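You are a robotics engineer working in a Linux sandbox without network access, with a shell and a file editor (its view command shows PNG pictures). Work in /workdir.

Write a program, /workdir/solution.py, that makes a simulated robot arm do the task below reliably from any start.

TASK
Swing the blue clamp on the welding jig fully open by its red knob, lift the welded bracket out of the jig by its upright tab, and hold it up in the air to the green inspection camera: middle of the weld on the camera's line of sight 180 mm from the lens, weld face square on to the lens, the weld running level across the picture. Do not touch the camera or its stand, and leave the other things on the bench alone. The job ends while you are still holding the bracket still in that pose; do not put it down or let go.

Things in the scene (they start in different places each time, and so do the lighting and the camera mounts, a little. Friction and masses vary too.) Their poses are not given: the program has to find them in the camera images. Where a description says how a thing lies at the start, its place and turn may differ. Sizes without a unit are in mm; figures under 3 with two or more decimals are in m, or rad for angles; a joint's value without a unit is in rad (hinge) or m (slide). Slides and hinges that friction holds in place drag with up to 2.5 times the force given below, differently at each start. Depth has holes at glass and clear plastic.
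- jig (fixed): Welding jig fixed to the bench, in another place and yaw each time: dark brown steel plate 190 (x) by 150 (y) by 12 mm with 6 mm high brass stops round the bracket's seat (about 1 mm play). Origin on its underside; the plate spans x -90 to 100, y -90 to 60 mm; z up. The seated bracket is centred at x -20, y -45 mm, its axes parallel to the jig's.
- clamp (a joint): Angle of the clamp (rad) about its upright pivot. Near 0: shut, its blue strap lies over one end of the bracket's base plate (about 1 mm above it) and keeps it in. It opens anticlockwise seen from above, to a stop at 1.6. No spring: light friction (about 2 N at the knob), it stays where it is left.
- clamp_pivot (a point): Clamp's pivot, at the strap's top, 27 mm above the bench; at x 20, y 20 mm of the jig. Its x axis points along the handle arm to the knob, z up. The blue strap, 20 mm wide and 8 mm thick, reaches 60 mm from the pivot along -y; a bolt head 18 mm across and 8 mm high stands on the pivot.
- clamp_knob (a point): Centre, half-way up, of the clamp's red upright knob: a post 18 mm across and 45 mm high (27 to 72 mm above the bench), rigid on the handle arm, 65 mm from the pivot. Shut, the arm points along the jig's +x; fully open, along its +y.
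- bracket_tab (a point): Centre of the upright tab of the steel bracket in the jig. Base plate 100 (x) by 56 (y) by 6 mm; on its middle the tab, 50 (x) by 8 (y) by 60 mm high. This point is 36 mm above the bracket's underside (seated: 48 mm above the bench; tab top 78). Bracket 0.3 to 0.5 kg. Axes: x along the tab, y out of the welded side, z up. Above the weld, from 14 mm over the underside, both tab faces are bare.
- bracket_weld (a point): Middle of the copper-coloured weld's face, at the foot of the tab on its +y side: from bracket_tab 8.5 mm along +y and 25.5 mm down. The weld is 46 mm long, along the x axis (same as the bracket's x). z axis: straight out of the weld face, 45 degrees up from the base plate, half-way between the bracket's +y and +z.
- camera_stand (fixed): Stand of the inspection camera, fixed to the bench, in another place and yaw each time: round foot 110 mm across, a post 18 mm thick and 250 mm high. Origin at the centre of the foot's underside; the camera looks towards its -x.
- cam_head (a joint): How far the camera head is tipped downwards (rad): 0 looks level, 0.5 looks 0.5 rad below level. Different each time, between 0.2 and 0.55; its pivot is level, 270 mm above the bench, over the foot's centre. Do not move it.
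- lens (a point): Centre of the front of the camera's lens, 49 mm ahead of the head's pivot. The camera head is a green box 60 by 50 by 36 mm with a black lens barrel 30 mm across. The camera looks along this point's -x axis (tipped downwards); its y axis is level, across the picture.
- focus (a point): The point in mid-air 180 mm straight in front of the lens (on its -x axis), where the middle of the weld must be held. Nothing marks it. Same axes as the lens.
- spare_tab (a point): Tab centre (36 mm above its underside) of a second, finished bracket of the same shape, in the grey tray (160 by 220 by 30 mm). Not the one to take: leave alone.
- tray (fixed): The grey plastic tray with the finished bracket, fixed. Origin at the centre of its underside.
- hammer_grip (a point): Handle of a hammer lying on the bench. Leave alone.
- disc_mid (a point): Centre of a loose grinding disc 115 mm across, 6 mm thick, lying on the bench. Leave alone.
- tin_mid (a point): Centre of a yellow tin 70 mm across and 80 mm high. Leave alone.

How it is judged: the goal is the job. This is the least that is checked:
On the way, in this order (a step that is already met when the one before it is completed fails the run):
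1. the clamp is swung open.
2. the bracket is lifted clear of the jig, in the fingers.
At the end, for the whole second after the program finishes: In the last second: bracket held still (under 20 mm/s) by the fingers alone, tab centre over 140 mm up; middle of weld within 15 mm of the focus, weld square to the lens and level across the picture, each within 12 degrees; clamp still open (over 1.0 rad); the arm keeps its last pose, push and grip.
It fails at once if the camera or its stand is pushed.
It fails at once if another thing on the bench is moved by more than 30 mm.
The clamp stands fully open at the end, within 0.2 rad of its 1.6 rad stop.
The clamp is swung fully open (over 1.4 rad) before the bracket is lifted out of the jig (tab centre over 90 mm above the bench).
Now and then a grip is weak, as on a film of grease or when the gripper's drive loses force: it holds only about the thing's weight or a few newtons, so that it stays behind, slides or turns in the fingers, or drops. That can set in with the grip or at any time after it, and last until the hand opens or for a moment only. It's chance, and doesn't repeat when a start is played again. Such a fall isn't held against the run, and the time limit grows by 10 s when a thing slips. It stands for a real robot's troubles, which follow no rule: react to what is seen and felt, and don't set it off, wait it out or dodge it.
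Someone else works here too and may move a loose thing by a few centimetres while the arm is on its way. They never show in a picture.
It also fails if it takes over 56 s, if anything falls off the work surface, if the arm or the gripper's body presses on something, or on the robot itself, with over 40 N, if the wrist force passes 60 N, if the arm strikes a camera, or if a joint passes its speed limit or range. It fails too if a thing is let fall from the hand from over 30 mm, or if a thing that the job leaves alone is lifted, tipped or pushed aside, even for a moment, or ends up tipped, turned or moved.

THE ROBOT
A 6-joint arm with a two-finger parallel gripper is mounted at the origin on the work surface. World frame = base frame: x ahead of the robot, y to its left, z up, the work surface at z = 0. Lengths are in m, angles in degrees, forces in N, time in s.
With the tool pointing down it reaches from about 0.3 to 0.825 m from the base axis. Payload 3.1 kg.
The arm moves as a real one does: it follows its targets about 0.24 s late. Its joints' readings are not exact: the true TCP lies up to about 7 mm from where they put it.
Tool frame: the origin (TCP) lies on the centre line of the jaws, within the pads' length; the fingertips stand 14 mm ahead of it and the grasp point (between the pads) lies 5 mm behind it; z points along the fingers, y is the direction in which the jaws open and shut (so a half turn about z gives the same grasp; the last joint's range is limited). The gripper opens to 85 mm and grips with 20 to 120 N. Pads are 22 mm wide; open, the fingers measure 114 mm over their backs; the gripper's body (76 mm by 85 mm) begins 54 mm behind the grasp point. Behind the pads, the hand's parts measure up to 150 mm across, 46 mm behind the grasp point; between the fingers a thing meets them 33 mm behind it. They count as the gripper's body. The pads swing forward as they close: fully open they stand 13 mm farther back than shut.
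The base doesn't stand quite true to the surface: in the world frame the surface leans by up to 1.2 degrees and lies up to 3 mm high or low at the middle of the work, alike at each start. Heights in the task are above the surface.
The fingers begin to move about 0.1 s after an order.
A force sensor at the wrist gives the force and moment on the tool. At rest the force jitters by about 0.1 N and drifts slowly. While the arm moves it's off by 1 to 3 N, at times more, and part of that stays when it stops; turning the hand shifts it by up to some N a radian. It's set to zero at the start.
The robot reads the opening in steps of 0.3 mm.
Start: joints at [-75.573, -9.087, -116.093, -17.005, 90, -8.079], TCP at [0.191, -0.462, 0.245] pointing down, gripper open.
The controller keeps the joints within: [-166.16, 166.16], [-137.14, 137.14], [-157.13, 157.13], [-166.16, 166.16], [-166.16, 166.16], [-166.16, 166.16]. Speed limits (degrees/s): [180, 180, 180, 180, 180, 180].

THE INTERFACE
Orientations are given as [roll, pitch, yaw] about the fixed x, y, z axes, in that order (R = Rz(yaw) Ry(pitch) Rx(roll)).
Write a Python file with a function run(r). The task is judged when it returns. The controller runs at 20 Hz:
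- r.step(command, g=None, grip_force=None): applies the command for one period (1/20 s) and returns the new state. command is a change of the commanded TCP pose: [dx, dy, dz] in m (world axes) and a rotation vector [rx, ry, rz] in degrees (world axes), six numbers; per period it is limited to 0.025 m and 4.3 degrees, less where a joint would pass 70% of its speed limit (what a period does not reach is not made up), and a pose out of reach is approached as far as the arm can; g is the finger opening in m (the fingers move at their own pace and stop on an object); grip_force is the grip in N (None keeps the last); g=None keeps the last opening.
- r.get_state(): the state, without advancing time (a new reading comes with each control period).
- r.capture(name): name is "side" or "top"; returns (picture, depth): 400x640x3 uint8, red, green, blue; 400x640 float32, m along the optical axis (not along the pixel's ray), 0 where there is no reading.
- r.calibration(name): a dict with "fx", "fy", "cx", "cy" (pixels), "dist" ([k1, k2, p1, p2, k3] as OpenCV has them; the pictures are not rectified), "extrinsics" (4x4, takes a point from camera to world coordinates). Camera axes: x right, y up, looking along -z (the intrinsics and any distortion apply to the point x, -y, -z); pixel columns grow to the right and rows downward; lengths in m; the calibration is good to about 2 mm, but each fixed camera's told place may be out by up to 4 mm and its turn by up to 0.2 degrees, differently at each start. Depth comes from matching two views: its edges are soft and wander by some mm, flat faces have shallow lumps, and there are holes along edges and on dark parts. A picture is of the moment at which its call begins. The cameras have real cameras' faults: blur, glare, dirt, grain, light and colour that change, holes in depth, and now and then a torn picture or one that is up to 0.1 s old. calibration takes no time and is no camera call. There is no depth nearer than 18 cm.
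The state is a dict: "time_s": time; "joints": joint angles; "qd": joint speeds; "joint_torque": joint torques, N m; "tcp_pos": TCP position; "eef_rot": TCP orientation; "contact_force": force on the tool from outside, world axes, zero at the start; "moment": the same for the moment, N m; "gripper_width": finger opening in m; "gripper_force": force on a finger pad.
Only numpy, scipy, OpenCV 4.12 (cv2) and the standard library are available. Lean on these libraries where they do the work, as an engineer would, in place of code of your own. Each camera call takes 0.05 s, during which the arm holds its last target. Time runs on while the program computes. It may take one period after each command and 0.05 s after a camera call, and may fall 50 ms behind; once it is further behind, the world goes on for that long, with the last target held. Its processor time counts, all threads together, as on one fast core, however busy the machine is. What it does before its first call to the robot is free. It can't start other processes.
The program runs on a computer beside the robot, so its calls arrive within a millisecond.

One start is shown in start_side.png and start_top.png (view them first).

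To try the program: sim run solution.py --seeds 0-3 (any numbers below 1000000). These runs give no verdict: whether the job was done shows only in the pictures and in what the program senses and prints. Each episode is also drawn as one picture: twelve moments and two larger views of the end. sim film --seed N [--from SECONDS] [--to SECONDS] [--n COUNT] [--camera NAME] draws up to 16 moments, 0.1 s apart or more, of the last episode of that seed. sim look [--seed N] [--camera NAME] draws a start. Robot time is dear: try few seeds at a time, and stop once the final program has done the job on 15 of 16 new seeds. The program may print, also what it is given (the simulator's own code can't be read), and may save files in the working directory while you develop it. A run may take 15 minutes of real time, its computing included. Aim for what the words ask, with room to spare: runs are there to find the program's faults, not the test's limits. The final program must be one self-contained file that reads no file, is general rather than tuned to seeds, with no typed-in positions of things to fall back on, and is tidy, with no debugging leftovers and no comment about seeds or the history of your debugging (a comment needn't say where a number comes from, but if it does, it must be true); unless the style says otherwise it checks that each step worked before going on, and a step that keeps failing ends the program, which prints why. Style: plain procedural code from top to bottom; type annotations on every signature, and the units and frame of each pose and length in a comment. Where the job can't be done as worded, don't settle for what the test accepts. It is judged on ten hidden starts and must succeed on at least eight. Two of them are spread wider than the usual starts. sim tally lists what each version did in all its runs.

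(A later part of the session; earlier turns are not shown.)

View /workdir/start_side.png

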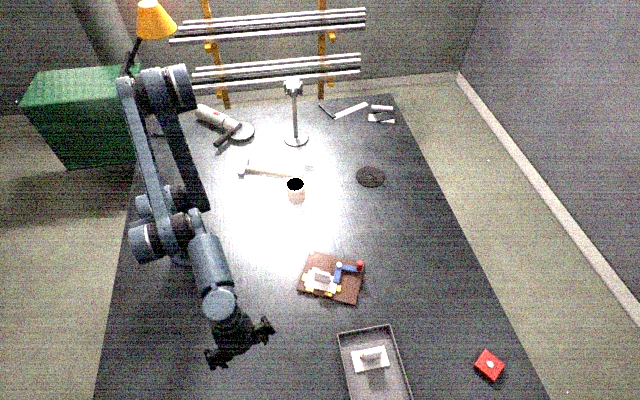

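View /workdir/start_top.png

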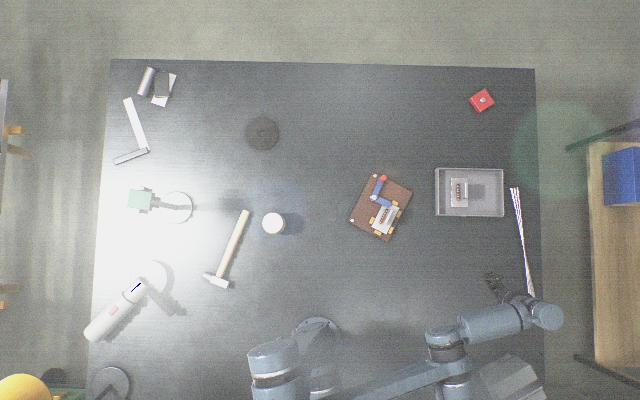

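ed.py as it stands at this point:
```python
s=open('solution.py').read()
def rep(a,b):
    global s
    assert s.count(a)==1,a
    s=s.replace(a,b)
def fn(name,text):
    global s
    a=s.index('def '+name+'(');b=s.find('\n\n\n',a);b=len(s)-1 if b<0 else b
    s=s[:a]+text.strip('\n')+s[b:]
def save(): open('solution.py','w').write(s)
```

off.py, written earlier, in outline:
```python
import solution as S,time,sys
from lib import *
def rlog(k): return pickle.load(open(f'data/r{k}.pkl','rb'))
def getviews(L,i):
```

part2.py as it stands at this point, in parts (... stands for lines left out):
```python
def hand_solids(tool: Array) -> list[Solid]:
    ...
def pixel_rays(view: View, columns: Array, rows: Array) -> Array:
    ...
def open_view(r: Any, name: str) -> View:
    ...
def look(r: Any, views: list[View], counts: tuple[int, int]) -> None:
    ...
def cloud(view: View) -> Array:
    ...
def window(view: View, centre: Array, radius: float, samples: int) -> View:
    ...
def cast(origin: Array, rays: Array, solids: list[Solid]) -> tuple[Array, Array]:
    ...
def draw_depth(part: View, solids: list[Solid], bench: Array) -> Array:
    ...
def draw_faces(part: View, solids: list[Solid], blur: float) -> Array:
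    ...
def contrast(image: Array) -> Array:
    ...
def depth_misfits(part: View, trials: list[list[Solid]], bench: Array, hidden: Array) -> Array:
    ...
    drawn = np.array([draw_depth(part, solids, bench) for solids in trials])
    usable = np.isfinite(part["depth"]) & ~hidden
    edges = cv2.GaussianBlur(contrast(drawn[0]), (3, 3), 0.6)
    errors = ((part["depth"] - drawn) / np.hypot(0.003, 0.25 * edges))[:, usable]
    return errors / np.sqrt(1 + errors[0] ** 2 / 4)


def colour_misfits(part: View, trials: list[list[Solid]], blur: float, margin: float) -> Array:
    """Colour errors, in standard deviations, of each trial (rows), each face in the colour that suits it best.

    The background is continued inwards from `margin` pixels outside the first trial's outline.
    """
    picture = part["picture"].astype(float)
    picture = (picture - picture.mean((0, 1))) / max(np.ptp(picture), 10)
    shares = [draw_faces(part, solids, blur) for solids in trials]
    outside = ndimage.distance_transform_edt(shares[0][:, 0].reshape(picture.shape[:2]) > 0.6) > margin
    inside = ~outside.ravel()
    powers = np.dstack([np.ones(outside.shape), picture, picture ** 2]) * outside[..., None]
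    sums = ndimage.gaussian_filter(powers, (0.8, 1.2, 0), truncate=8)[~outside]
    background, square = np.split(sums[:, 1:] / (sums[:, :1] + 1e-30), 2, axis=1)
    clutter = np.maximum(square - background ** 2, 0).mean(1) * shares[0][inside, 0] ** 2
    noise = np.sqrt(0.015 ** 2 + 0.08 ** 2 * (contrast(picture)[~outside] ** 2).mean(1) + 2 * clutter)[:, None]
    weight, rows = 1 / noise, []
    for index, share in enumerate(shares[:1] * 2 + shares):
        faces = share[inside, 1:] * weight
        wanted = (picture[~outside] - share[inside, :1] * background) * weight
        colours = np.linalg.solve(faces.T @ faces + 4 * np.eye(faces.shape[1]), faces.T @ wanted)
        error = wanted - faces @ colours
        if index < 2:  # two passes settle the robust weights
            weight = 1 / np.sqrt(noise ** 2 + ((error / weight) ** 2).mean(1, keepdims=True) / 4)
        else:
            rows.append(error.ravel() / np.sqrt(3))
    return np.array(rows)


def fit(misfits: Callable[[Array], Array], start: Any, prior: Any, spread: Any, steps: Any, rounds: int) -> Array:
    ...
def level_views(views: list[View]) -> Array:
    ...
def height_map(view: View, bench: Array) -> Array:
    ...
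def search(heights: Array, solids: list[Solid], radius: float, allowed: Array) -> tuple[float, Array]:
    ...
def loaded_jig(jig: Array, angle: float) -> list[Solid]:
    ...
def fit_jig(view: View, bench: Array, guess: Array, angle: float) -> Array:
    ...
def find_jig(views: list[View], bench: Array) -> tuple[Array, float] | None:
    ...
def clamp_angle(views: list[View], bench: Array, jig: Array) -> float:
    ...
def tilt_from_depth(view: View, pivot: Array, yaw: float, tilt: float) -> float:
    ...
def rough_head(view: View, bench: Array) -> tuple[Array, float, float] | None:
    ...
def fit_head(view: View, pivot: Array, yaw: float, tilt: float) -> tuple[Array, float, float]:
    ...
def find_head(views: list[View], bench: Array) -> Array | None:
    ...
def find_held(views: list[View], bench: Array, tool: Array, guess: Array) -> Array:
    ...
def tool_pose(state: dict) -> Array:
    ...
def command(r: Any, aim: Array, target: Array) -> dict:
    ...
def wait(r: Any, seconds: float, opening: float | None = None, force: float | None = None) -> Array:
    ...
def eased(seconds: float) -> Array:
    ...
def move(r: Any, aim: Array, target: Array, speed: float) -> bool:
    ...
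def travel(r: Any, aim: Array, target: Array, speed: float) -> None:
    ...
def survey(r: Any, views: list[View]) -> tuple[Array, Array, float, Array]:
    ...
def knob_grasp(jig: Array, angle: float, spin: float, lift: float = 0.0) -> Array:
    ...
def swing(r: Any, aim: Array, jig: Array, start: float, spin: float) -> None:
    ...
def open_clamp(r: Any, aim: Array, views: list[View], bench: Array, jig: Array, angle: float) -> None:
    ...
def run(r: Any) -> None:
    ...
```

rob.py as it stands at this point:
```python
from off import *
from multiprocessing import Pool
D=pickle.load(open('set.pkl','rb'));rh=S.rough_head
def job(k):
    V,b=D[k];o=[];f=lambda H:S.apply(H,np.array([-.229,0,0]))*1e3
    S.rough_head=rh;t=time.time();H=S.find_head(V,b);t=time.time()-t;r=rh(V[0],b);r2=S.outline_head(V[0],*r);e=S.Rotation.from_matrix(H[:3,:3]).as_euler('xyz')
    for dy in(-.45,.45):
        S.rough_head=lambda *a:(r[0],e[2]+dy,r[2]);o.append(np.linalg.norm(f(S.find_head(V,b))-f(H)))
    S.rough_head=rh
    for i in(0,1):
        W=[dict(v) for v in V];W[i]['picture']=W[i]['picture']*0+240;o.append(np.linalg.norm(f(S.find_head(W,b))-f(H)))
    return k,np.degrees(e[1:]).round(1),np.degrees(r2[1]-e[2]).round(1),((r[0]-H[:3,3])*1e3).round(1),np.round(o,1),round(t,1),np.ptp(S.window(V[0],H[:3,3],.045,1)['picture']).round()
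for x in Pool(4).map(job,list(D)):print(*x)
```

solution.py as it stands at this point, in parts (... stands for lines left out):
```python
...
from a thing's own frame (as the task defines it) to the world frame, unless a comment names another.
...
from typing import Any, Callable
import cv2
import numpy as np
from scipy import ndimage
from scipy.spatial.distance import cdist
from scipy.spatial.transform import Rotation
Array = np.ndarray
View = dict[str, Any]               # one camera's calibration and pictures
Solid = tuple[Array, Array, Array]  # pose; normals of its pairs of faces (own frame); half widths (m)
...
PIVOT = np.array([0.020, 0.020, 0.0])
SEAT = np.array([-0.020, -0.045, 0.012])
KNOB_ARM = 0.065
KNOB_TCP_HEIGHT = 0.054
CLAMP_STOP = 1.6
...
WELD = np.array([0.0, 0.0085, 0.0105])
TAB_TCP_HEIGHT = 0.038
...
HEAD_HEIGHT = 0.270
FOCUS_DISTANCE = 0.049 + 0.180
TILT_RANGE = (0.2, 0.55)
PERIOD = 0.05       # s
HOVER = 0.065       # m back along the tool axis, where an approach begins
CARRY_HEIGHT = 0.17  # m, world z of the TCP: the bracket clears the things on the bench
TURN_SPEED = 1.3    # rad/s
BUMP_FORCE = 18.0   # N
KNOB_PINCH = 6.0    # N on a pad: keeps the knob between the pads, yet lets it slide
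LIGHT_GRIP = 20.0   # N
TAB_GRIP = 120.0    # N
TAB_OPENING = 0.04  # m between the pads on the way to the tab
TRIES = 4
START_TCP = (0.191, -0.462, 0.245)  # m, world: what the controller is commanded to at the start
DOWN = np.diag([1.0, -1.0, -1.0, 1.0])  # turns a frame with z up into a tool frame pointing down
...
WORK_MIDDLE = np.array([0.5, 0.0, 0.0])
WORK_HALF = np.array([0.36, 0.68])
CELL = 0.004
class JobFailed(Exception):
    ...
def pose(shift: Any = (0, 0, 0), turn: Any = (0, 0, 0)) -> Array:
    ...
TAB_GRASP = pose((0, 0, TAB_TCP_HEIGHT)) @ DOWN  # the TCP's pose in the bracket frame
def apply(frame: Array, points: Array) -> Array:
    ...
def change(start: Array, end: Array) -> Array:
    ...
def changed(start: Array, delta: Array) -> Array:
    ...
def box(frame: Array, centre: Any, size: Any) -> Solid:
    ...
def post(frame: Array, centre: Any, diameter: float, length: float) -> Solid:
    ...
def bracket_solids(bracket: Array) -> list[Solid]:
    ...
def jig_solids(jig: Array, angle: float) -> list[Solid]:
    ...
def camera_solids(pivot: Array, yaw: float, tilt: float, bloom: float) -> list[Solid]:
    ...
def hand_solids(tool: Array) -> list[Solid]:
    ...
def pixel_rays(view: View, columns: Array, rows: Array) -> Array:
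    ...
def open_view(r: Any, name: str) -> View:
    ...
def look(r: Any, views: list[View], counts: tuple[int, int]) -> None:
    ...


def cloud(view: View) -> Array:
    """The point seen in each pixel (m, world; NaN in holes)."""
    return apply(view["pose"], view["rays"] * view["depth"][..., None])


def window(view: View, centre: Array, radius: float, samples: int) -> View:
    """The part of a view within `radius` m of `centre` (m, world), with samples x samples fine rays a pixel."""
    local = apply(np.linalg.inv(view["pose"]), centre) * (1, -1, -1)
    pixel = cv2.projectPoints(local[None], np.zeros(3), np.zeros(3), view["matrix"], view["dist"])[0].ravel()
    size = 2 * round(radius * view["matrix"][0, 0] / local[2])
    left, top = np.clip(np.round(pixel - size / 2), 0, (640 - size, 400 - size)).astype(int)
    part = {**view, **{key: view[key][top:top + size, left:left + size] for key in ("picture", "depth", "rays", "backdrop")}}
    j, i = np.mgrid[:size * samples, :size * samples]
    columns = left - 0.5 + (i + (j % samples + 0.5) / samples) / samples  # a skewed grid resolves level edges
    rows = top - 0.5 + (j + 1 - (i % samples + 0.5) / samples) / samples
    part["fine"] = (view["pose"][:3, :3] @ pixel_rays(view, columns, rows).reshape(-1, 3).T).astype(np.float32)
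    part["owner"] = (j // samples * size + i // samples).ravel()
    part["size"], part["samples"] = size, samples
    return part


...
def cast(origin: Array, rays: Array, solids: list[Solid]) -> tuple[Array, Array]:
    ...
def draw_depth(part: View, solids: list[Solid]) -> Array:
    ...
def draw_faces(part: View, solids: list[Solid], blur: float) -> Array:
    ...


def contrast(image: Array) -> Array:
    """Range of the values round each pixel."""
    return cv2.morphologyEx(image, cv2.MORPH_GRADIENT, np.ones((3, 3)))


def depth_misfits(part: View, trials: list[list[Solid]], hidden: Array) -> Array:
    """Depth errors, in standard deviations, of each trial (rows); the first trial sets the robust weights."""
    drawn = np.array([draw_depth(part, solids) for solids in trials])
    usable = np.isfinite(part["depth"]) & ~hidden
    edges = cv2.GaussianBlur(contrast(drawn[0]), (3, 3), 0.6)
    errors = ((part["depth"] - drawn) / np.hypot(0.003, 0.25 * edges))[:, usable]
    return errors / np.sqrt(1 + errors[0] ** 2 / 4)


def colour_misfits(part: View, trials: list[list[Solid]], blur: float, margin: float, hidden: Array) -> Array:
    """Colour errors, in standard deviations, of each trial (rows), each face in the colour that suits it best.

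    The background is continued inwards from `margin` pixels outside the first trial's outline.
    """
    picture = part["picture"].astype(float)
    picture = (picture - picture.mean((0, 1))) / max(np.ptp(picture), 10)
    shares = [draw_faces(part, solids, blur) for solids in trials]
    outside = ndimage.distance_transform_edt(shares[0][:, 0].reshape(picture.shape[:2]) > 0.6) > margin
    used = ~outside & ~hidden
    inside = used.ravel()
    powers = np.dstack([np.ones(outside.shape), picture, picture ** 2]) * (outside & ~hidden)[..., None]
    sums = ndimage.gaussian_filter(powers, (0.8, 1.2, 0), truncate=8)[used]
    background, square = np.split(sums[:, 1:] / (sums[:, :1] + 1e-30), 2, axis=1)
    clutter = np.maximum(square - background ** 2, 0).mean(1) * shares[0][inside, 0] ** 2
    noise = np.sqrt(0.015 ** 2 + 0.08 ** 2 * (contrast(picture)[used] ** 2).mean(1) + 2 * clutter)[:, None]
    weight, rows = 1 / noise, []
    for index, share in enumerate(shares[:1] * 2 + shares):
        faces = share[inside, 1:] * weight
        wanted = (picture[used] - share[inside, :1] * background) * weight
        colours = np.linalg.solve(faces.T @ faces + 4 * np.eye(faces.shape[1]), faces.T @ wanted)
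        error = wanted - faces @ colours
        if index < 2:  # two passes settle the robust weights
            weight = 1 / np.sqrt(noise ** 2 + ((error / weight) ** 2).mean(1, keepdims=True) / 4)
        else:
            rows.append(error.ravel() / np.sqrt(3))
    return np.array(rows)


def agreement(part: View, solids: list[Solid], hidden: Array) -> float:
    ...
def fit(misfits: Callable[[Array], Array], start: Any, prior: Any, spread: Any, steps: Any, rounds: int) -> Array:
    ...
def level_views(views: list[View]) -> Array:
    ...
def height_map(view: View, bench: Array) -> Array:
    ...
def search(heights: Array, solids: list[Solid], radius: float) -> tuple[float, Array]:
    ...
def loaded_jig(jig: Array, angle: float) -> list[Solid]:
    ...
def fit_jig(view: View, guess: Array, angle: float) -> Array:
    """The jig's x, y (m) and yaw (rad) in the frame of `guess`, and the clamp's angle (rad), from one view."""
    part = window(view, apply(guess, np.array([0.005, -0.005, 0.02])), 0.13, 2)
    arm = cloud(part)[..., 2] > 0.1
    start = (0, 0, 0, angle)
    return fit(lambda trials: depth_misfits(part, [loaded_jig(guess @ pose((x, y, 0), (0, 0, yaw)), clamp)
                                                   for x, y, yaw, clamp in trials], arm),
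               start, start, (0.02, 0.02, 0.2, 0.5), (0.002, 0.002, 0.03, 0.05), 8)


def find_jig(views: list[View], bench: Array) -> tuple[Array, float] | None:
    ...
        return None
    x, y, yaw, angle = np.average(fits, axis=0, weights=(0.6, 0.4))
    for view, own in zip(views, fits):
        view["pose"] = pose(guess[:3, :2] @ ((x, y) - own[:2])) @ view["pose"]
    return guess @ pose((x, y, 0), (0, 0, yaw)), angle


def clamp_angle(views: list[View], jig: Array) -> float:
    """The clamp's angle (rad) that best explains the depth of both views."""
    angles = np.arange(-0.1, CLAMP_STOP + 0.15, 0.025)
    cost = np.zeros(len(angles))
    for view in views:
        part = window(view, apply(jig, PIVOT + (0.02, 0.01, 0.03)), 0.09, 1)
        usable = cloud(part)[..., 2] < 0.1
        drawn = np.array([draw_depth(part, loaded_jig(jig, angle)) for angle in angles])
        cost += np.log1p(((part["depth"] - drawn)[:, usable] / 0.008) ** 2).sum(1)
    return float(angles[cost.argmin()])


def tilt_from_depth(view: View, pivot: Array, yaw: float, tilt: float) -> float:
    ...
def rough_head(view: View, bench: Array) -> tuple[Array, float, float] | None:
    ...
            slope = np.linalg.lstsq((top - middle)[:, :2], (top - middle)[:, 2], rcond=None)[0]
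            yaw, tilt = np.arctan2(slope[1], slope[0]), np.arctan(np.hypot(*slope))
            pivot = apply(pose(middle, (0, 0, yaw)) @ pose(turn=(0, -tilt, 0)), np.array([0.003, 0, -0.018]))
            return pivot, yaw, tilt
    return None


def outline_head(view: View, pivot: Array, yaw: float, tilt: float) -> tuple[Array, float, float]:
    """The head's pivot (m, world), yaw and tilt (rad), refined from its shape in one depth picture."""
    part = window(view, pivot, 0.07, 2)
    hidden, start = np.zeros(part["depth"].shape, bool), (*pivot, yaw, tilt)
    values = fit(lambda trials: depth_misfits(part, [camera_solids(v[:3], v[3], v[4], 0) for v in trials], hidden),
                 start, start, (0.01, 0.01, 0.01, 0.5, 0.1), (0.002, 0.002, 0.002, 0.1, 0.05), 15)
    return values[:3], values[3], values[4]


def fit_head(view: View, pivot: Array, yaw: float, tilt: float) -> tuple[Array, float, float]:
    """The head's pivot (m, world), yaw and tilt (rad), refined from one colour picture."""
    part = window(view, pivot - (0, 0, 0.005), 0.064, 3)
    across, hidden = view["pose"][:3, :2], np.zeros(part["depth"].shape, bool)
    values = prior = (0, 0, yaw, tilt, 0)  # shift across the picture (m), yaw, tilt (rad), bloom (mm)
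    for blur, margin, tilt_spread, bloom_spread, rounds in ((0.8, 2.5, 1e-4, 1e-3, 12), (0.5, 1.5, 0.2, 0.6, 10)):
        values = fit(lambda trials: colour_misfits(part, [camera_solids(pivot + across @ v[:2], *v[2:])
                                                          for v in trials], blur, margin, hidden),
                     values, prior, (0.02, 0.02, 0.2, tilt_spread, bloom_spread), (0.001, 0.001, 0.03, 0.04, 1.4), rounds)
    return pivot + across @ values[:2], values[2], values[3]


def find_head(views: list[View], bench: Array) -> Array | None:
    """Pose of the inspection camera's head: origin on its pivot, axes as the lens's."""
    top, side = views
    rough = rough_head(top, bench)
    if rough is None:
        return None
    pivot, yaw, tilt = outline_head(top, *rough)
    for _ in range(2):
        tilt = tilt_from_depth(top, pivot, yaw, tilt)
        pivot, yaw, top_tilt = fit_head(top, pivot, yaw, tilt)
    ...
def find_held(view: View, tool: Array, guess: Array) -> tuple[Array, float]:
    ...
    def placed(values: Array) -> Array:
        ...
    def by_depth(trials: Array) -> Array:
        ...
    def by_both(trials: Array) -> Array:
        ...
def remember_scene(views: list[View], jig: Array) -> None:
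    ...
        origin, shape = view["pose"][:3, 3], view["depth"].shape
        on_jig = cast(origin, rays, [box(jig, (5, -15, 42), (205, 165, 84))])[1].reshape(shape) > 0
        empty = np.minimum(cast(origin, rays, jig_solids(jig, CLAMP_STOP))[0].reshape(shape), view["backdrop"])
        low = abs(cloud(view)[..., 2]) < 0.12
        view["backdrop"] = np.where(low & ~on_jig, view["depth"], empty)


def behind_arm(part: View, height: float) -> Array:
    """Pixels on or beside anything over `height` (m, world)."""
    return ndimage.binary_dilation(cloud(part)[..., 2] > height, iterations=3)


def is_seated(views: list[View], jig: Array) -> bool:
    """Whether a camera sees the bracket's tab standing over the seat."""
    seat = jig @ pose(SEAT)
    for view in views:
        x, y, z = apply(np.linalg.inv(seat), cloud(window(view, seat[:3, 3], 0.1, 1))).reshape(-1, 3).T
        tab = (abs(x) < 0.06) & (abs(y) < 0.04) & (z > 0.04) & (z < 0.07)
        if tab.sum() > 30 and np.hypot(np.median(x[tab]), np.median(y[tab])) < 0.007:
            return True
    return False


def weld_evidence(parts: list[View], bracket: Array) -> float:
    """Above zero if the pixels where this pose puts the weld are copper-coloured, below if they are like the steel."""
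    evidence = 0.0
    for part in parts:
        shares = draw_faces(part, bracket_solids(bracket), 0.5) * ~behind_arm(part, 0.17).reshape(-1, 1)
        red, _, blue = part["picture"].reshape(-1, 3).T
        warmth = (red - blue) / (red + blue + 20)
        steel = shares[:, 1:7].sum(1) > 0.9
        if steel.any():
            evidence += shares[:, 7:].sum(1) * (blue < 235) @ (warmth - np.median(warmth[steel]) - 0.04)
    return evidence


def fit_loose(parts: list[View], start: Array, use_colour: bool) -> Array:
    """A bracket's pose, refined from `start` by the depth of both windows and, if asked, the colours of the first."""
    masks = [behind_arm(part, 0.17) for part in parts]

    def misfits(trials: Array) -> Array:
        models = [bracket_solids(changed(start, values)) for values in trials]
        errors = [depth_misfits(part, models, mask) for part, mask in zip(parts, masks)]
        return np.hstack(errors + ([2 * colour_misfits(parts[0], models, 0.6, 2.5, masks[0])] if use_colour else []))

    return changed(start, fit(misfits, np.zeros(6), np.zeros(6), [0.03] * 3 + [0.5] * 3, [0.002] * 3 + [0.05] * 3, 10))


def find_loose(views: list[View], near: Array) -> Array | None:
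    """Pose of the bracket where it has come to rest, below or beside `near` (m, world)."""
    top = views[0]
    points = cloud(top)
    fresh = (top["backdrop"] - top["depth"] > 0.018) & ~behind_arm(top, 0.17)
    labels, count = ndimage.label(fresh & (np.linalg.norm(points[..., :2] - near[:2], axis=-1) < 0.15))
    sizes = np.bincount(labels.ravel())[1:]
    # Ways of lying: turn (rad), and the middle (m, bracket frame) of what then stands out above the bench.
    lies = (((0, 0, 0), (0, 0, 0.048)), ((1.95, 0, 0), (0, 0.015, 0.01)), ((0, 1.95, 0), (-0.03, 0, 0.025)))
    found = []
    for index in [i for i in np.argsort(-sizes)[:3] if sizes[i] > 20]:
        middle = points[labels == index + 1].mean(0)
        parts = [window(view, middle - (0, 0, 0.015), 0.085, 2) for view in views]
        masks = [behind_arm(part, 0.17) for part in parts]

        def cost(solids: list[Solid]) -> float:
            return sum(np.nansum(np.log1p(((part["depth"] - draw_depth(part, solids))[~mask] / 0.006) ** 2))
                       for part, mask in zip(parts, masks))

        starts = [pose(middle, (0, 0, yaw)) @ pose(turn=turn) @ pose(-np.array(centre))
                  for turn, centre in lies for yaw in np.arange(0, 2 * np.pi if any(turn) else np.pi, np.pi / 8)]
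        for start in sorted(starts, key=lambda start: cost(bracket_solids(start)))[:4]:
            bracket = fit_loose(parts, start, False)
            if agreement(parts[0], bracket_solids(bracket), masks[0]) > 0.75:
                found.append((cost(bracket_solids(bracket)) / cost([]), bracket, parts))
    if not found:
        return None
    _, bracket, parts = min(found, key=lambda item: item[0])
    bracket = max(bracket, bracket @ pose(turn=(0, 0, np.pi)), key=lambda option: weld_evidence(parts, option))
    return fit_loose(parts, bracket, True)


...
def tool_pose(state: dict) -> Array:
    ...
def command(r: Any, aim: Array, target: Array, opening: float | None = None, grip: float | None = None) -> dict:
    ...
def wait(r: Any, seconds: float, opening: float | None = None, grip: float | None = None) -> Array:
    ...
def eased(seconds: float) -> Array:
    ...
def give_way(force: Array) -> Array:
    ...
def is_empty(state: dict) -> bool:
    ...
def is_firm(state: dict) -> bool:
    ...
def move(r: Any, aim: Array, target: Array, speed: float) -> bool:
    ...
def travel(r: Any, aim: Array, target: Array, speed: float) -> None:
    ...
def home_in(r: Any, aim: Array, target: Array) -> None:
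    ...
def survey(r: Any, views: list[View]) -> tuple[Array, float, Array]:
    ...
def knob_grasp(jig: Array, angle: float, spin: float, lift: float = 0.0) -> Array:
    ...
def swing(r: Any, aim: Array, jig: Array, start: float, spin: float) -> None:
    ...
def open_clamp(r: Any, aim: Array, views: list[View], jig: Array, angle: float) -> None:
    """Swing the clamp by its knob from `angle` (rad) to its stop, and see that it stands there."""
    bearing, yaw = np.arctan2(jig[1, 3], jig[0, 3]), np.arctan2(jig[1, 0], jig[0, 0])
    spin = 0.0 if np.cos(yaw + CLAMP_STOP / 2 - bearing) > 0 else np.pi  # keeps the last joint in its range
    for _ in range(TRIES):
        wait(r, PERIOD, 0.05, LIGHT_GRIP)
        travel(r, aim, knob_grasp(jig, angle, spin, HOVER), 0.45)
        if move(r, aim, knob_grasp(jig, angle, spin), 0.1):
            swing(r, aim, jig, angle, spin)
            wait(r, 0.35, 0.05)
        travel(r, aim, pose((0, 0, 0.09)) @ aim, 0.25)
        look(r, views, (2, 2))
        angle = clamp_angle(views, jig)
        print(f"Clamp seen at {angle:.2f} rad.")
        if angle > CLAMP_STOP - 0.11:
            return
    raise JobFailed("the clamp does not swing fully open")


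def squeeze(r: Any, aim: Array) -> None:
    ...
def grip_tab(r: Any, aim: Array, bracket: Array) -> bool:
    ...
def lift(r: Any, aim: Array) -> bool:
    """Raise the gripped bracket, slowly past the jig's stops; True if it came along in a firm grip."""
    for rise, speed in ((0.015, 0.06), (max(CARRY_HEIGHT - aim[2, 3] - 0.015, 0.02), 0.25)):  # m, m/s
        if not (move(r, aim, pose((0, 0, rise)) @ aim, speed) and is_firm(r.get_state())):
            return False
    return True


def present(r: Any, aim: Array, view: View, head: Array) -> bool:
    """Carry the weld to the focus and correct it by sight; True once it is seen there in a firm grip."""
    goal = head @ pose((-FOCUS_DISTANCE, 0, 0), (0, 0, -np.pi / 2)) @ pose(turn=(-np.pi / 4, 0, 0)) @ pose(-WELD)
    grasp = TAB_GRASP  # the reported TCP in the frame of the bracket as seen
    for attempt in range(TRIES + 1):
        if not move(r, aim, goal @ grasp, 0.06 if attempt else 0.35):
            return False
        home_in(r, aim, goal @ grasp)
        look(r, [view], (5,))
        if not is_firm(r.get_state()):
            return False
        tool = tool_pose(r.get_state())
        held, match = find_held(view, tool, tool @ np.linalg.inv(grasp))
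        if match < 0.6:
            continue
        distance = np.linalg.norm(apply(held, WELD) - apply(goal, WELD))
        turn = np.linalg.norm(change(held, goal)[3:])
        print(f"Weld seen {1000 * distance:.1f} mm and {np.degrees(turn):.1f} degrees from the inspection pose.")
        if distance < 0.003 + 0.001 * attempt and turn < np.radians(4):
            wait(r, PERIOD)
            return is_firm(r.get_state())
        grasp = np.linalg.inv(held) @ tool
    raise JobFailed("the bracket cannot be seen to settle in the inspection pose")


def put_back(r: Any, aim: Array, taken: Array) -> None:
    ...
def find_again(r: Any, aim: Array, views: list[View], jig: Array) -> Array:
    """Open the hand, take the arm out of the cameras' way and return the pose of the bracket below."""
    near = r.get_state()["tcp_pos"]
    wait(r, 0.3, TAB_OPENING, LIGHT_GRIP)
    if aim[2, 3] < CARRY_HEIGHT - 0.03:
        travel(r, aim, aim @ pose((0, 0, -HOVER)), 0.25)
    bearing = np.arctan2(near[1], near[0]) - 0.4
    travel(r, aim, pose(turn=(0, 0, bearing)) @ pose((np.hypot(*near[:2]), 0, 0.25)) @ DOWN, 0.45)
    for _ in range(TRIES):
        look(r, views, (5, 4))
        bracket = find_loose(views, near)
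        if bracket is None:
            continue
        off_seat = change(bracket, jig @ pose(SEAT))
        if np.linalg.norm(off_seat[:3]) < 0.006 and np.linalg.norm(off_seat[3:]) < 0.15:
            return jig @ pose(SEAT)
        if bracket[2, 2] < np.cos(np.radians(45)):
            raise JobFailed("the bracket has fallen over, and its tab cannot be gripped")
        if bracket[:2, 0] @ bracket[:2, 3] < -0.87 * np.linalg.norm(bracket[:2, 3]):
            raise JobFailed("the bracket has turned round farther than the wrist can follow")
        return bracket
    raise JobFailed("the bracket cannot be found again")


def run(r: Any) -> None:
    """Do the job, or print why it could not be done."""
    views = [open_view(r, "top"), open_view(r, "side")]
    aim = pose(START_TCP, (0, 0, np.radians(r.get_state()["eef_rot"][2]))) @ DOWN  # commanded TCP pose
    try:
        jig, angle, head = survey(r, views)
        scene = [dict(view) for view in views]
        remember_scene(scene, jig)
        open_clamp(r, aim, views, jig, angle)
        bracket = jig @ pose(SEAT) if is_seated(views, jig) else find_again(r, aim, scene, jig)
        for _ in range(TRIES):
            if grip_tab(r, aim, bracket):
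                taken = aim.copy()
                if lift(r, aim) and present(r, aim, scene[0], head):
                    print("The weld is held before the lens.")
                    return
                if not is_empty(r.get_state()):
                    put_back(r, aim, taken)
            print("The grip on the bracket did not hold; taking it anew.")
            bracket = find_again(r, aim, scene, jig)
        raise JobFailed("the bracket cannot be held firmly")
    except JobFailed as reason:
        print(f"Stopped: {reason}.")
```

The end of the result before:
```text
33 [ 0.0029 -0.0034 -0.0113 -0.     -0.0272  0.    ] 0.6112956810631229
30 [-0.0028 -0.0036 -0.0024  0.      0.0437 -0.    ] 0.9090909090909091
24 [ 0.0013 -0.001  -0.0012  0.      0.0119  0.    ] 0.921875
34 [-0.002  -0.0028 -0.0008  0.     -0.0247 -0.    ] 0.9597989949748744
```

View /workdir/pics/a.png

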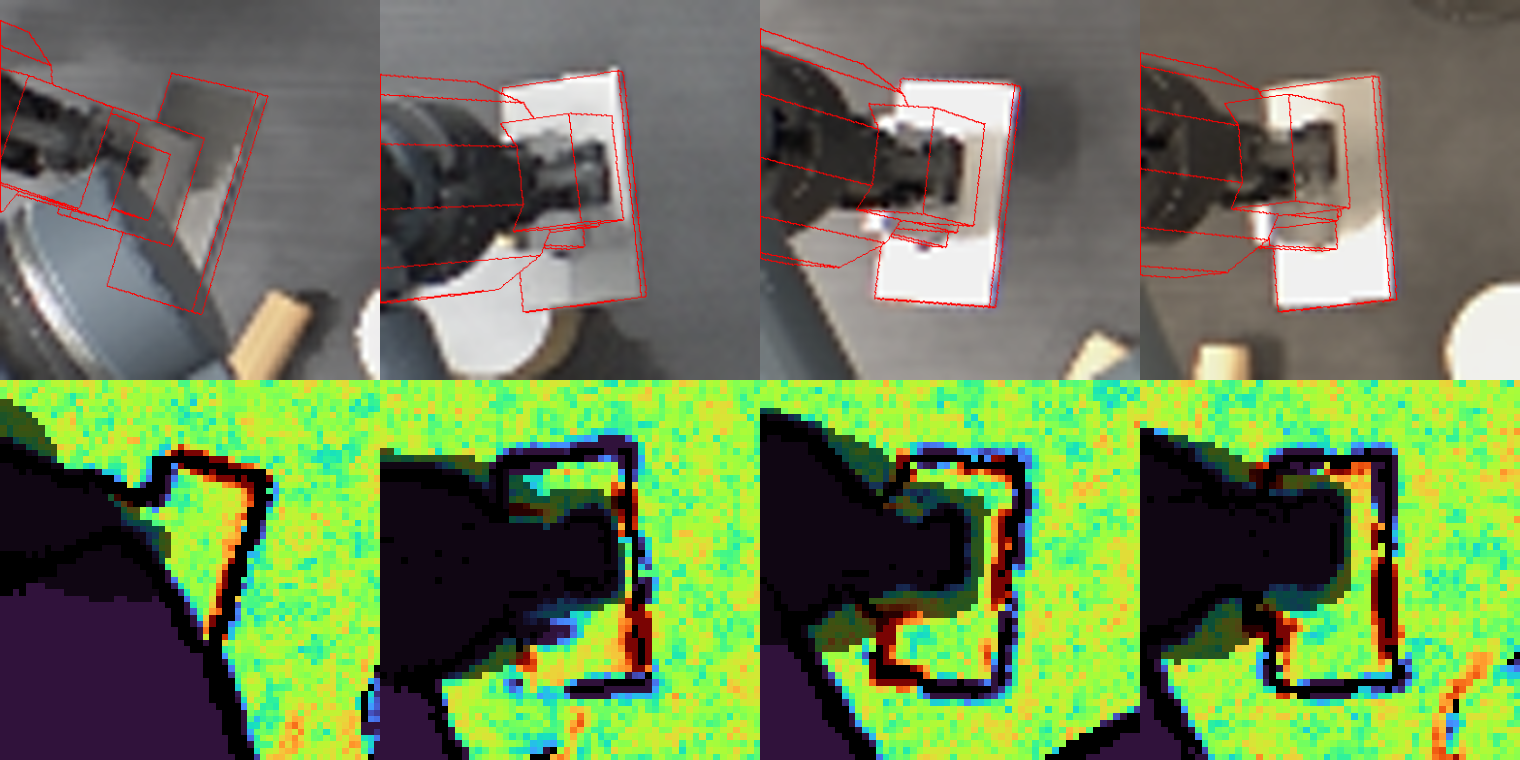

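```bash
cd /workdir; python3 - <<'E'
from ed import *
fn('agreement','''
def depth_cost(parts: list[View], solids: list[Solid]) -> float:
    """How badly the solids explain the depth of the windows."""
    errors = [(part["depth"] - draw_depth(part, solids))[~part["hidden"]] for part in parts]  # m
    return float(np.nansum(np.log1p((np.hstack(errors) / 0.006) ** 2)))


def agreement(parts: list[View], solids: list[Solid]) -> float:
    """Share (0 to 1) of the solids' visible inner pixels whose depth is within 10 mm of the drawing's."""
    close = []
    for part in parts:
        side = part["size"] * part["samples"]
        sharp = cast(part["pose"][:3, 3], part["fine"], solids)[0].reshape(side, side)
        sharp = sharp[::part["samples"], ::part["samples"]]
        inner = ndimage.binary_erosion(np.isfinite(sharp) & np.isfinite(part["depth"])) & ~part["hidden"]
        close.extend(abs(part["depth"] - sharp)[inner] < 0.01)
    return float(np.mean(close)) if len(close) > 10 else 0.0
''')
# windows carry their own mask
rep("def window(view: View, centre: Array, radius: float, samples: int) -> View:","def window(view: View, centre: Array, radius: float, samples: int, ceiling: float = np.inf) -> View:")
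rep('''fine rays a pixel."""''','''fine rays a pixel.

    Pixels on or beside anything over `ceiling` (m, world z) are marked as hidden by the arm.
    """''')
rep('''    part["size"], part["samples"] = size, samples
''','''    part["size"], part["samples"] = size, samples
    part["hidden"] = ndimage.binary_dilation(cloud(part)[..., 2] > ceiling, iterations=3)
''')
rep("trials: list[list[Solid]], hidden: Array)","trials: list[list[Solid]])")
rep('np.isfinite(part["depth"]) & ~hidden\n','np.isfinite(part["depth"]) & ~part["hidden"]\n')
rep("margin: float, hidden: Array)","margin: float)")
rep("~outside & ~hidden",'~outside & ~part["hidden"]');rep("(outside & ~hidden)",'(outside & ~part["hidden"])')
rep('''0.13, 2)
    arm = cloud(part)[..., 2] > 0.1
''','''0.13, 2, 0.1)
''');rep("in trials], arm)","in trials])")
fn('clamp_angle','''
def clamp_angle(views: list[View], jig: Array) -> float:
    """The clamp's angle (rad) that best explains the depth of both views."""
    parts = [window(view, apply(jig, PIVOT + (0.02, 0.01, 0.03)), 0.09, 2, 0.1) for view in views]
    return min(np.arange(-0.1, CLAMP_STOP + 0.15, 0.025), key=lambda angle: depth_cost(parts, loaded_jig(jig, angle)))
''')
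fn('outline_head','''
def outline_head(view: View, pivot: Array, yaw: float, tilt: float) -> tuple[Array, float, float]:
    """The head's pivot (m, world), yaw and tilt (rad), refined from its shape in one depth picture."""
    part = window(view, pivot, 0.07, 2)

    def model(values: Array) -> list[Solid]:
        return camera_solids(values[:3], values[3], values[4], 0)

    def misfits(trials: Array) -> Array:
        return depth_misfits(part, [model(values) for values in trials])

    spread, steps = (0.01, 0.01, 0.01, 0.5, 0.1), (0.002, 0.002, 0.002, 0.1, 0.05)
    fits = [fit(misfits, (*pivot, yaw + turn, tilt), (*pivot, yaw, tilt), spread, steps, 12) for turn in (-0.3, 0, 0.3)]
    best = min(fits, key=lambda values: depth_cost([part], model(values)))
    return best[:3], best[3], best[4]
''')
fn('fit_head','''
def fit_head(view: View, pivot: Array, yaw: float, tilt: float) -> tuple[Array, float, float]:
    """The head's pivot (m, world), yaw and tilt (rad), refined from one colour picture, coarsely and then finely."""
    part = window(view, pivot - (0, 0, 0.005), 0.064, 3)
    across = view["pose"][:3, :2]

    def models(trials: Array) -> list[list[Solid]]:
        return [camera_solids(pivot + across @ values[:2], *values[2:]) for values in trials]

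    prior = (0, 0, yaw, tilt, 0)  # shift across the picture (m, camera x and y), yaw, tilt (rad), bloom (mm)
    steps = (0.001, 0.001, 0.03, 0.04, 1.4)
    coarse = fit(lambda trials: colour_misfits(part, models(trials), 0.8, 2.5),
                 prior, prior, (0.02, 0.02, 0.2, 1e-4, 1e-3), steps, 12)
    fine = fit(lambda trials: colour_misfits(part, models(trials), 0.5, 1.5),
               coarse, prior, (0.02, 0.02, 0.2, 0.2, 0.6), steps, 10)
    return pivot + across @ fine[:2], fine[2], fine[3]
''')
fn('find_held','''
def find_held(views: list[View], tool: Array, guess: Array) -> tuple[Array, float]:
    """Pose of the bracket in the fingers, where it can turn only between the pads, and its agreement (0 to 1)."""
    top, side = parts = [window(view, guess[:3, 3], 0.085, 2, tool[2, 3] + 0.07) for view in views]
    for part in parts:
        part["hidden"] |= draw_faces(part, hand_solids(tool), 0.5)[:, 0].reshape(part["depth"].shape) < 0.9

    def placed(values: Array) -> Array:
        """Pose for a shift (m) and a turn about y (rad) in the frame of the guess."""
        return guess @ pose(values[:3], (0, values[3], 0))

    def by_depth(trials: Array) -> Array:
        models = [bracket_solids(placed(values)) for values in trials]
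        return np.hstack([depth_misfits(top, models), 0.4 * depth_misfits(side, models)])

    def by_both(trials: Array) -> Array:
        models = [bracket_solids(placed(values)) for values in trials]
        return np.hstack([by_depth(trials), colour_misfits(top, models, 0.55, 2.0),
                          0.3 * colour_misfits(side, models, 0.55, 2.0)])

    zero, spread, steps = np.zeros(4), (0.01, 0.002, 0.01, 0.2), np.array([0.002, 0.002, 0.002, 0.04])
    slips = ((0, 0), (0.02, 0), (0.01, 0.3), (0.01, -0.3))  # m out of the fingers, rad between the pads
    fits = [fit(by_depth, (-TAB_TCP_HEIGHT * turn, 0, -slide, turn), zero, spread, steps, 8) for slide, turn in slips]
    best = min(fits, key=lambda values: depth_cost(parts, bracket_solids(placed(values))))
    held = placed(fit(by_both, best, zero, spread, steps / 2, 6))
    return held, agreement(parts, bracket_solids(held))
''')
import ed
a=ed.s.index("def behind_arm");ed.s=ed.s[:a]+ed.s[ed.s.index("def is_seated"):]
rep("~behind_arm(part, 0.17).reshape",'~part["hidden"].reshape')
fn('fit_loose','''
def fit_loose(parts: list[View], start: Array, use_colour: bool) -> Array:
    """A bracket's pose, refined from `start` by the depth of both windows and, if asked, the colours of the first."""

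    def misfits(trials: Array) -> Array:
        models = [bracket_solids(changed(start, values)) for values in trials]
        errors = [depth_misfits(part, models) for part in parts]
        return np.hstack(errors + ([2 * colour_misfits(parts[0], models, 0.6, 2.5)] if use_colour else []))

    zero = np.zeros(6)  # shift (m) and turn (rad), world axes
    return changed(start, fit(misfits, zero, zero, [0.03] * 3 + [0.5] * 3, [0.002] * 3 + [0.05] * 3, 10))
''')
fn('find_loose','''
def find_loose(views: list[View], near: Array) -> Array | None:
    """Pose of the bracket where it has come to rest, below or beside `near` (m, world)."""
    area = window(views[0], near * (1, 1, 0), 0.2, 1, CARRY_HEIGHT)
    points = cloud(area)
    fresh = (area["backdrop"] - area["depth"] > 0.018) & ~area["hidden"]
    labels, _ = ndimage.label(fresh & (np.linalg.norm(points[..., :2] - near[:2], axis=-1) < 0.15))
    sizes = np.bincount(labels.ravel())[1:]
    # Ways of lying: turn (rad), and the middle (m, bracket frame) of what then stands out above the bench.
    lies = (((0, 0, 0), (0, 0, 0.048)), ((1.95, 0, 0), (0, 0.015, 0.01)), ((0, 1.95, 0), (-0.03, 0, 0.025)))
    found = []
    for index in [i for i in np.argsort(-sizes)[:3] if sizes[i] > 20]:
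        middle = points[labels == index + 1].mean(0)
        parts = [window(view, middle - (0, 0, 0.015), 0.085, 2, CARRY_HEIGHT) for view in views]
        starts = [pose(middle, (0, 0, yaw)) @ pose(turn=turn) @ pose(-np.array(centre))
                  for turn, centre in lies for yaw in np.arange(0, 2 * np.pi if any(turn) else np.pi, np.pi / 8)]
        for start in sorted(starts, key=lambda option: depth_cost(parts, bracket_solids(option)))[:4]:
            bracket = fit_loose(parts, start, False)
            if agreement(parts, bracket_solids(bracket)) > 0.6:
                found.append((depth_cost(parts, bracket_solids(bracket)) / depth_cost(parts, []), bracket, parts))
    if not found:
        return None
    _, bracket, parts = min(found, key=lambda item: item[0])
    bracket = max(bracket, bracket @ pose(turn=(0, 0, np.pi)), key=lambda option: weld_evidence(parts, option))
    return fit_loose(parts, bracket, True)
''')
rep("view: View, head: Array) -> bool","views: list[View], head: Array) -> bool");rep("look(r, [view], (5,))","look(r, views, (4, 3))");rep("find_held(view, tool, tool","find_held(views, tool, tool");rep("scene[0], head","scene, head")
save()
E
cat > off3.py <<'E'
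from off import *
np.set_printoptions(precision=1)
for k in sys.argv[1:]:
    L=rlog(k);V=getviews(L,0);b=S.level_views(V);jig,a=S.find_jig(V,b);sc=[dict(v) for v in V];S.remember_scene(sc,jig)
    for i in range(1,len(L['looks'])):
        W=getviews(L,i);st=L['looks'][i][0]
        if len(W)<2: continue
        W=[{**v,**{q:w[q] for q in('picture','depth')}} for v,w in zip(V if st['gripper_width']>.045 else sc,W)]
        if st['gripper_width']>.045: print(k,'clamp',round(S.clamp_angle(W,jig),2),S.is_seated(W,jig))
        elif st['gripper_width']>.02:
            near=S.apply(S.pose(turn=(0,0,.4)),st['tcp_pos']);B=S.find_loose(W,near)
            print(k,'loose',B[:3,3]*1e3,S.Rotation.from_matrix(B[:3,:3]).as_euler('xyz',degrees=True),S.agreement([S.window(v,B[:3,3],.085,2,.17) for v in W],S.bracket_solids(B)))
        else:
            tool=S.tool_pose(st);g=tool@np.linalg.inv(S.TAB_GRASP)
            for mode in range(4):
                X=[dict(w) for w in W];t=time.time()
                if mode>1: X[0]['depth']=np.full((400,640),.7,np.float32)
                h,m=S.find_held(X,tool,g@S.pose((0,0,.018*(mode%2)),(0,.2*(mode%2),0)));print(k,mode,S.change(np.eye(4),np.linalg.inv(g)@h)[[0,1,2,4]]*1e3,round(m,2),round(time.time()-t,2),end=' | ')
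            print()
E
export OMP_NUM_THREADS=1 OPENBLAS_NUM_THREADS=1; python3 off3.py 17 18 19 20 26 32 34 35 36;  python3 rob.py | cut -c1-90
```

```text
17 clamp 1.6 True
17 0 [-2.1 -0.4 -6.8 15.4] 0.98 0.28 | 17 1 [-2.1 -0.6 -6.6 15.9] 0.98 0.32 | 17 2 [-1.6 -0.2 -7.3 -5.1] 1.0 0.32 | 17 3 [-1.4 -0.2 -7.3  0.2] 1.0 0.34 | 
17 0 [-2.3 -1.  -6.  24.4] 0.98 0.28 | 17 1 [-2.1 -1.  -5.9 22.8] 0.97 0.33 | 17 2 [-1.4  0.  -7.7 -3.4] 0.97 0.34 | 17 3 [-1.4  0.  -7.6 -0.5] 0.96 0.32 | 
18 clamp 1.57 True
18 0 [-1.8  1.3 -3.8 56.9] 0.97 0.31 | 18 1 [-2.   1.4 -3.9 61. ] 0.97 0.32 | 18 2 [-3.4  0.3 -2.4  3.8] 0.97 0.27 | 18 3 [-3.4  0.5 -2.4  6.9] 0.97 0.29 | 
18 0 [-2.7  1.1 -3.  56.5] 0.95 0.26 | 18 1 [-2.7  1.  -2.8 55.4] 0.95 0.3 | 18 2 [-3.7  0.  -2.2  7.2] 1.0 0.27 | 18 3 [-3.6  0.2 -2.3  6.8] 1.0 0.33 | 
19 clamp 1.6 True
19 0 [-3.9 -0.2 -5.2 33.6] 0.96 0.32 | 19 1 [-4.  -0.3 -5.  37.6] 0.96 0.34 | 19 2 [-3.4 -2.7 -7.3  4.6] 1.0 0.3 | 19 3 [-2.9 -3.  -7.  -8.1] 1.0 0.34 | 
19 0 [-3.8 -0.2 -5.4 44.1] 0.96 0.29 | 19 1 [-3.8 -0.2 -5.3 41.6] 0.96 0.3 | 19 2 [-3.  -2.5 -7.7 -4. ] 0.97 0.3 | 19 3 [-2.9 -2.3 -7.8 -5.7] 0.96 0.32 | 
20 clamp 1.4 True
20 clamp 1.6 True
26 clamp 1.57 True
26 loose [ 550.9 -132.2   12. ] [ 0.9  2.4 31.1] 0.8643617021276596
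26 loose [ 549.4 -129.1   11.8] [ 0.9  0.7 36.9] 0.8727272727272727
26 loose [ 548.5 -128.4   11.2] [ 0.8  1.  36.7] 0.8418367346938775
32 clamp 1.6 True
32 loose [ 449.2 -199.2   13.6] [ 9.  -1.5  2.5] 0.812
34 clamp 1.57 True
34 loose [465.1 202.4  -2. ] [-0.5  0.5  9.3] 0.8287037037037037
35 clamp 1.6 True
35 loose [383.3 228.4  -1.8] [ -2.8   0.6 -25.9] 0.8747044917257684
36 clamp 1.62 True
36 loose [533.6 103.   25.7] [-106.8    1.2  -80.6] 0.9500998003992016
0 [-28.1  73. ] 6.1 [ 1.1 -0.3  0.2] [0.3 0.2 3.1 2. ] 1.2 168.0
1 [-18.3  91.4] 2.9 [-4.8 -0.9 -0.5] [0.2 0.5 2.8 2.2] 1.2 163.0
2 [-18.8  78.5] 6.1 [-0.8 -0.8 -0.4] [0.4 0.8 2.9 1.3] 1.2 199.0
3 [-20.9  91. ] 4.1 [-1.2  0.1  0.8] [0.1 0.1 3.5 0.5] 1.2 170.0
4 [-20.3  89.2] 2.1 [-2.3 -0.2 -1.3] [0.  0.2 2.9 2.1] 0.9 191.0
5 [-17.2  80.7] 4.0 [-1.2 -2.7  0.5] [0.2 0.2 1.7 2.7] 1.0 155.0
6 [-10.8 102.3] 2.2 [-2.8 -2.3  0.2] [0.1 0.1 3.4 1. ] 0.8 216.0
7 [-14.3  82.9] -0.4 [-1.2 -1.9  0. ] [0.1 0.1 3.2 1.4] 1.0 178.0
8 [-15.   82.2] 6.3 [ 0.2 -1.4 -0.6] [0.1 0.2 4.  1.5] 1.2 197.0
9 [-11.1  76.4] 1.7 [-0.5 -2.7 -2. ] [0.1 0.1 6.6 3. ] 0.9 130.0
10 [-25.6  83.9] -6.2 [-1.   0.2  1.3] [0.2 0.3 1.7 1.4] 1.2 214.0
11 [-25.4  91.3] -0.5 [-4.6  1.  -1.1] [0.1 0.  4.1 2.4] 1.0 15.0
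12 [-11.9  91.5] 4.7 [-2.2 -4.3 -1.8] [0.1 0.1 2.1 2.8] 0.8 190.0
13 [-12.7 101.2] 1.4 [-2.7 -0.7 -1. ] [0.1 0.3 1.  1.5] 0.8 132.0
14 [-24.5  75.5] 1.8 [-2.3  1.2  0.2] [0.2 0.1 2.9 1.9] 1.2 147.0
15 [-22.1 101.7] 4.1 [-3.4 -0.1  1. ] [0.3 0.2 3.3 2.1] 1.0 162.0
16 [-14.7  96.6] 1.3 [-1.8 -0.8 -0.5] [0.2 0.6 1.4 0.9] 0.8 185.0
17 [-11.   93.6] 2.7 [-0.5 -3.2 -1. ] [0.2 0.1 0.9 0.2] 0.8 180.0
18 [-29.5  98. ] 3.6 [-1.6 -0.   2.7] [0.2 0.5 3.  1.8] 1.0 167.0
19 [-20.2  88. ] 3.1 [-0.2 -1.7  0.4] [0.1 0.  1.7 1.2] 0.9 176.0
20 [-17.6  82.1] 8.6 [-2.5  0.7  0.1] [0.6 0.8 6.7 1.7] 1.2 176.0
21 [-31.1  95.8] 1.3 [-2.4  4.6  0.8] [0.1 0.  2.  0.6] 0.7 199.0
22 [-23.3  74.8] 2.7 [-0.2  1.2  0.4] [0.8 0.5 3.7 1.1] 1.0 191.0
23 [-12.9  84.6] 0.1 [-0.6 -1.4 -1.4] [0.1 0.4 2.8 2. ] 0.7 171.0
24 [-31.   86.6] 3.2 [0.5 1.7 0.1] [0.2 0.2 1.5 0.4] 0.8 202.0
25 [-19.5 104.2] 4.1 [-3.  -0.8  0.9] [0.4 0.4 3.1 0.6] 1.0 177.0
26 [-30.   84.7] -5.6 [-1.6  2.   1.6] [0.3 0.3 4.3 1.9] 1.1 189.0
27 [-27.2  79.8] 0.4 [-0.2  0.9  1.9] [0.4 0.2 5.3 1.8] 0.8 199.0
28 [-27.3 101.3] 2.0 [-3.7  3.2 -0.1] [0.2 0.1 2.4 0.6] 0.9 177.0
29 [-30.5  93.6] 3.4 [-0.6  4.3 -2.1] [0.3 0.  6.4 2.4] 1.0 210.0
30 [-30.   95.5] 4.7 [-1.8  3.   1.6] [0.5 0.3 1.3 0.6] 1.2 208.0
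31 [-27.9 107.1] 0.5 [-4.5  3.6  3.1] [0.6 0.4 4.4 2.6] 0.8 195.0
```

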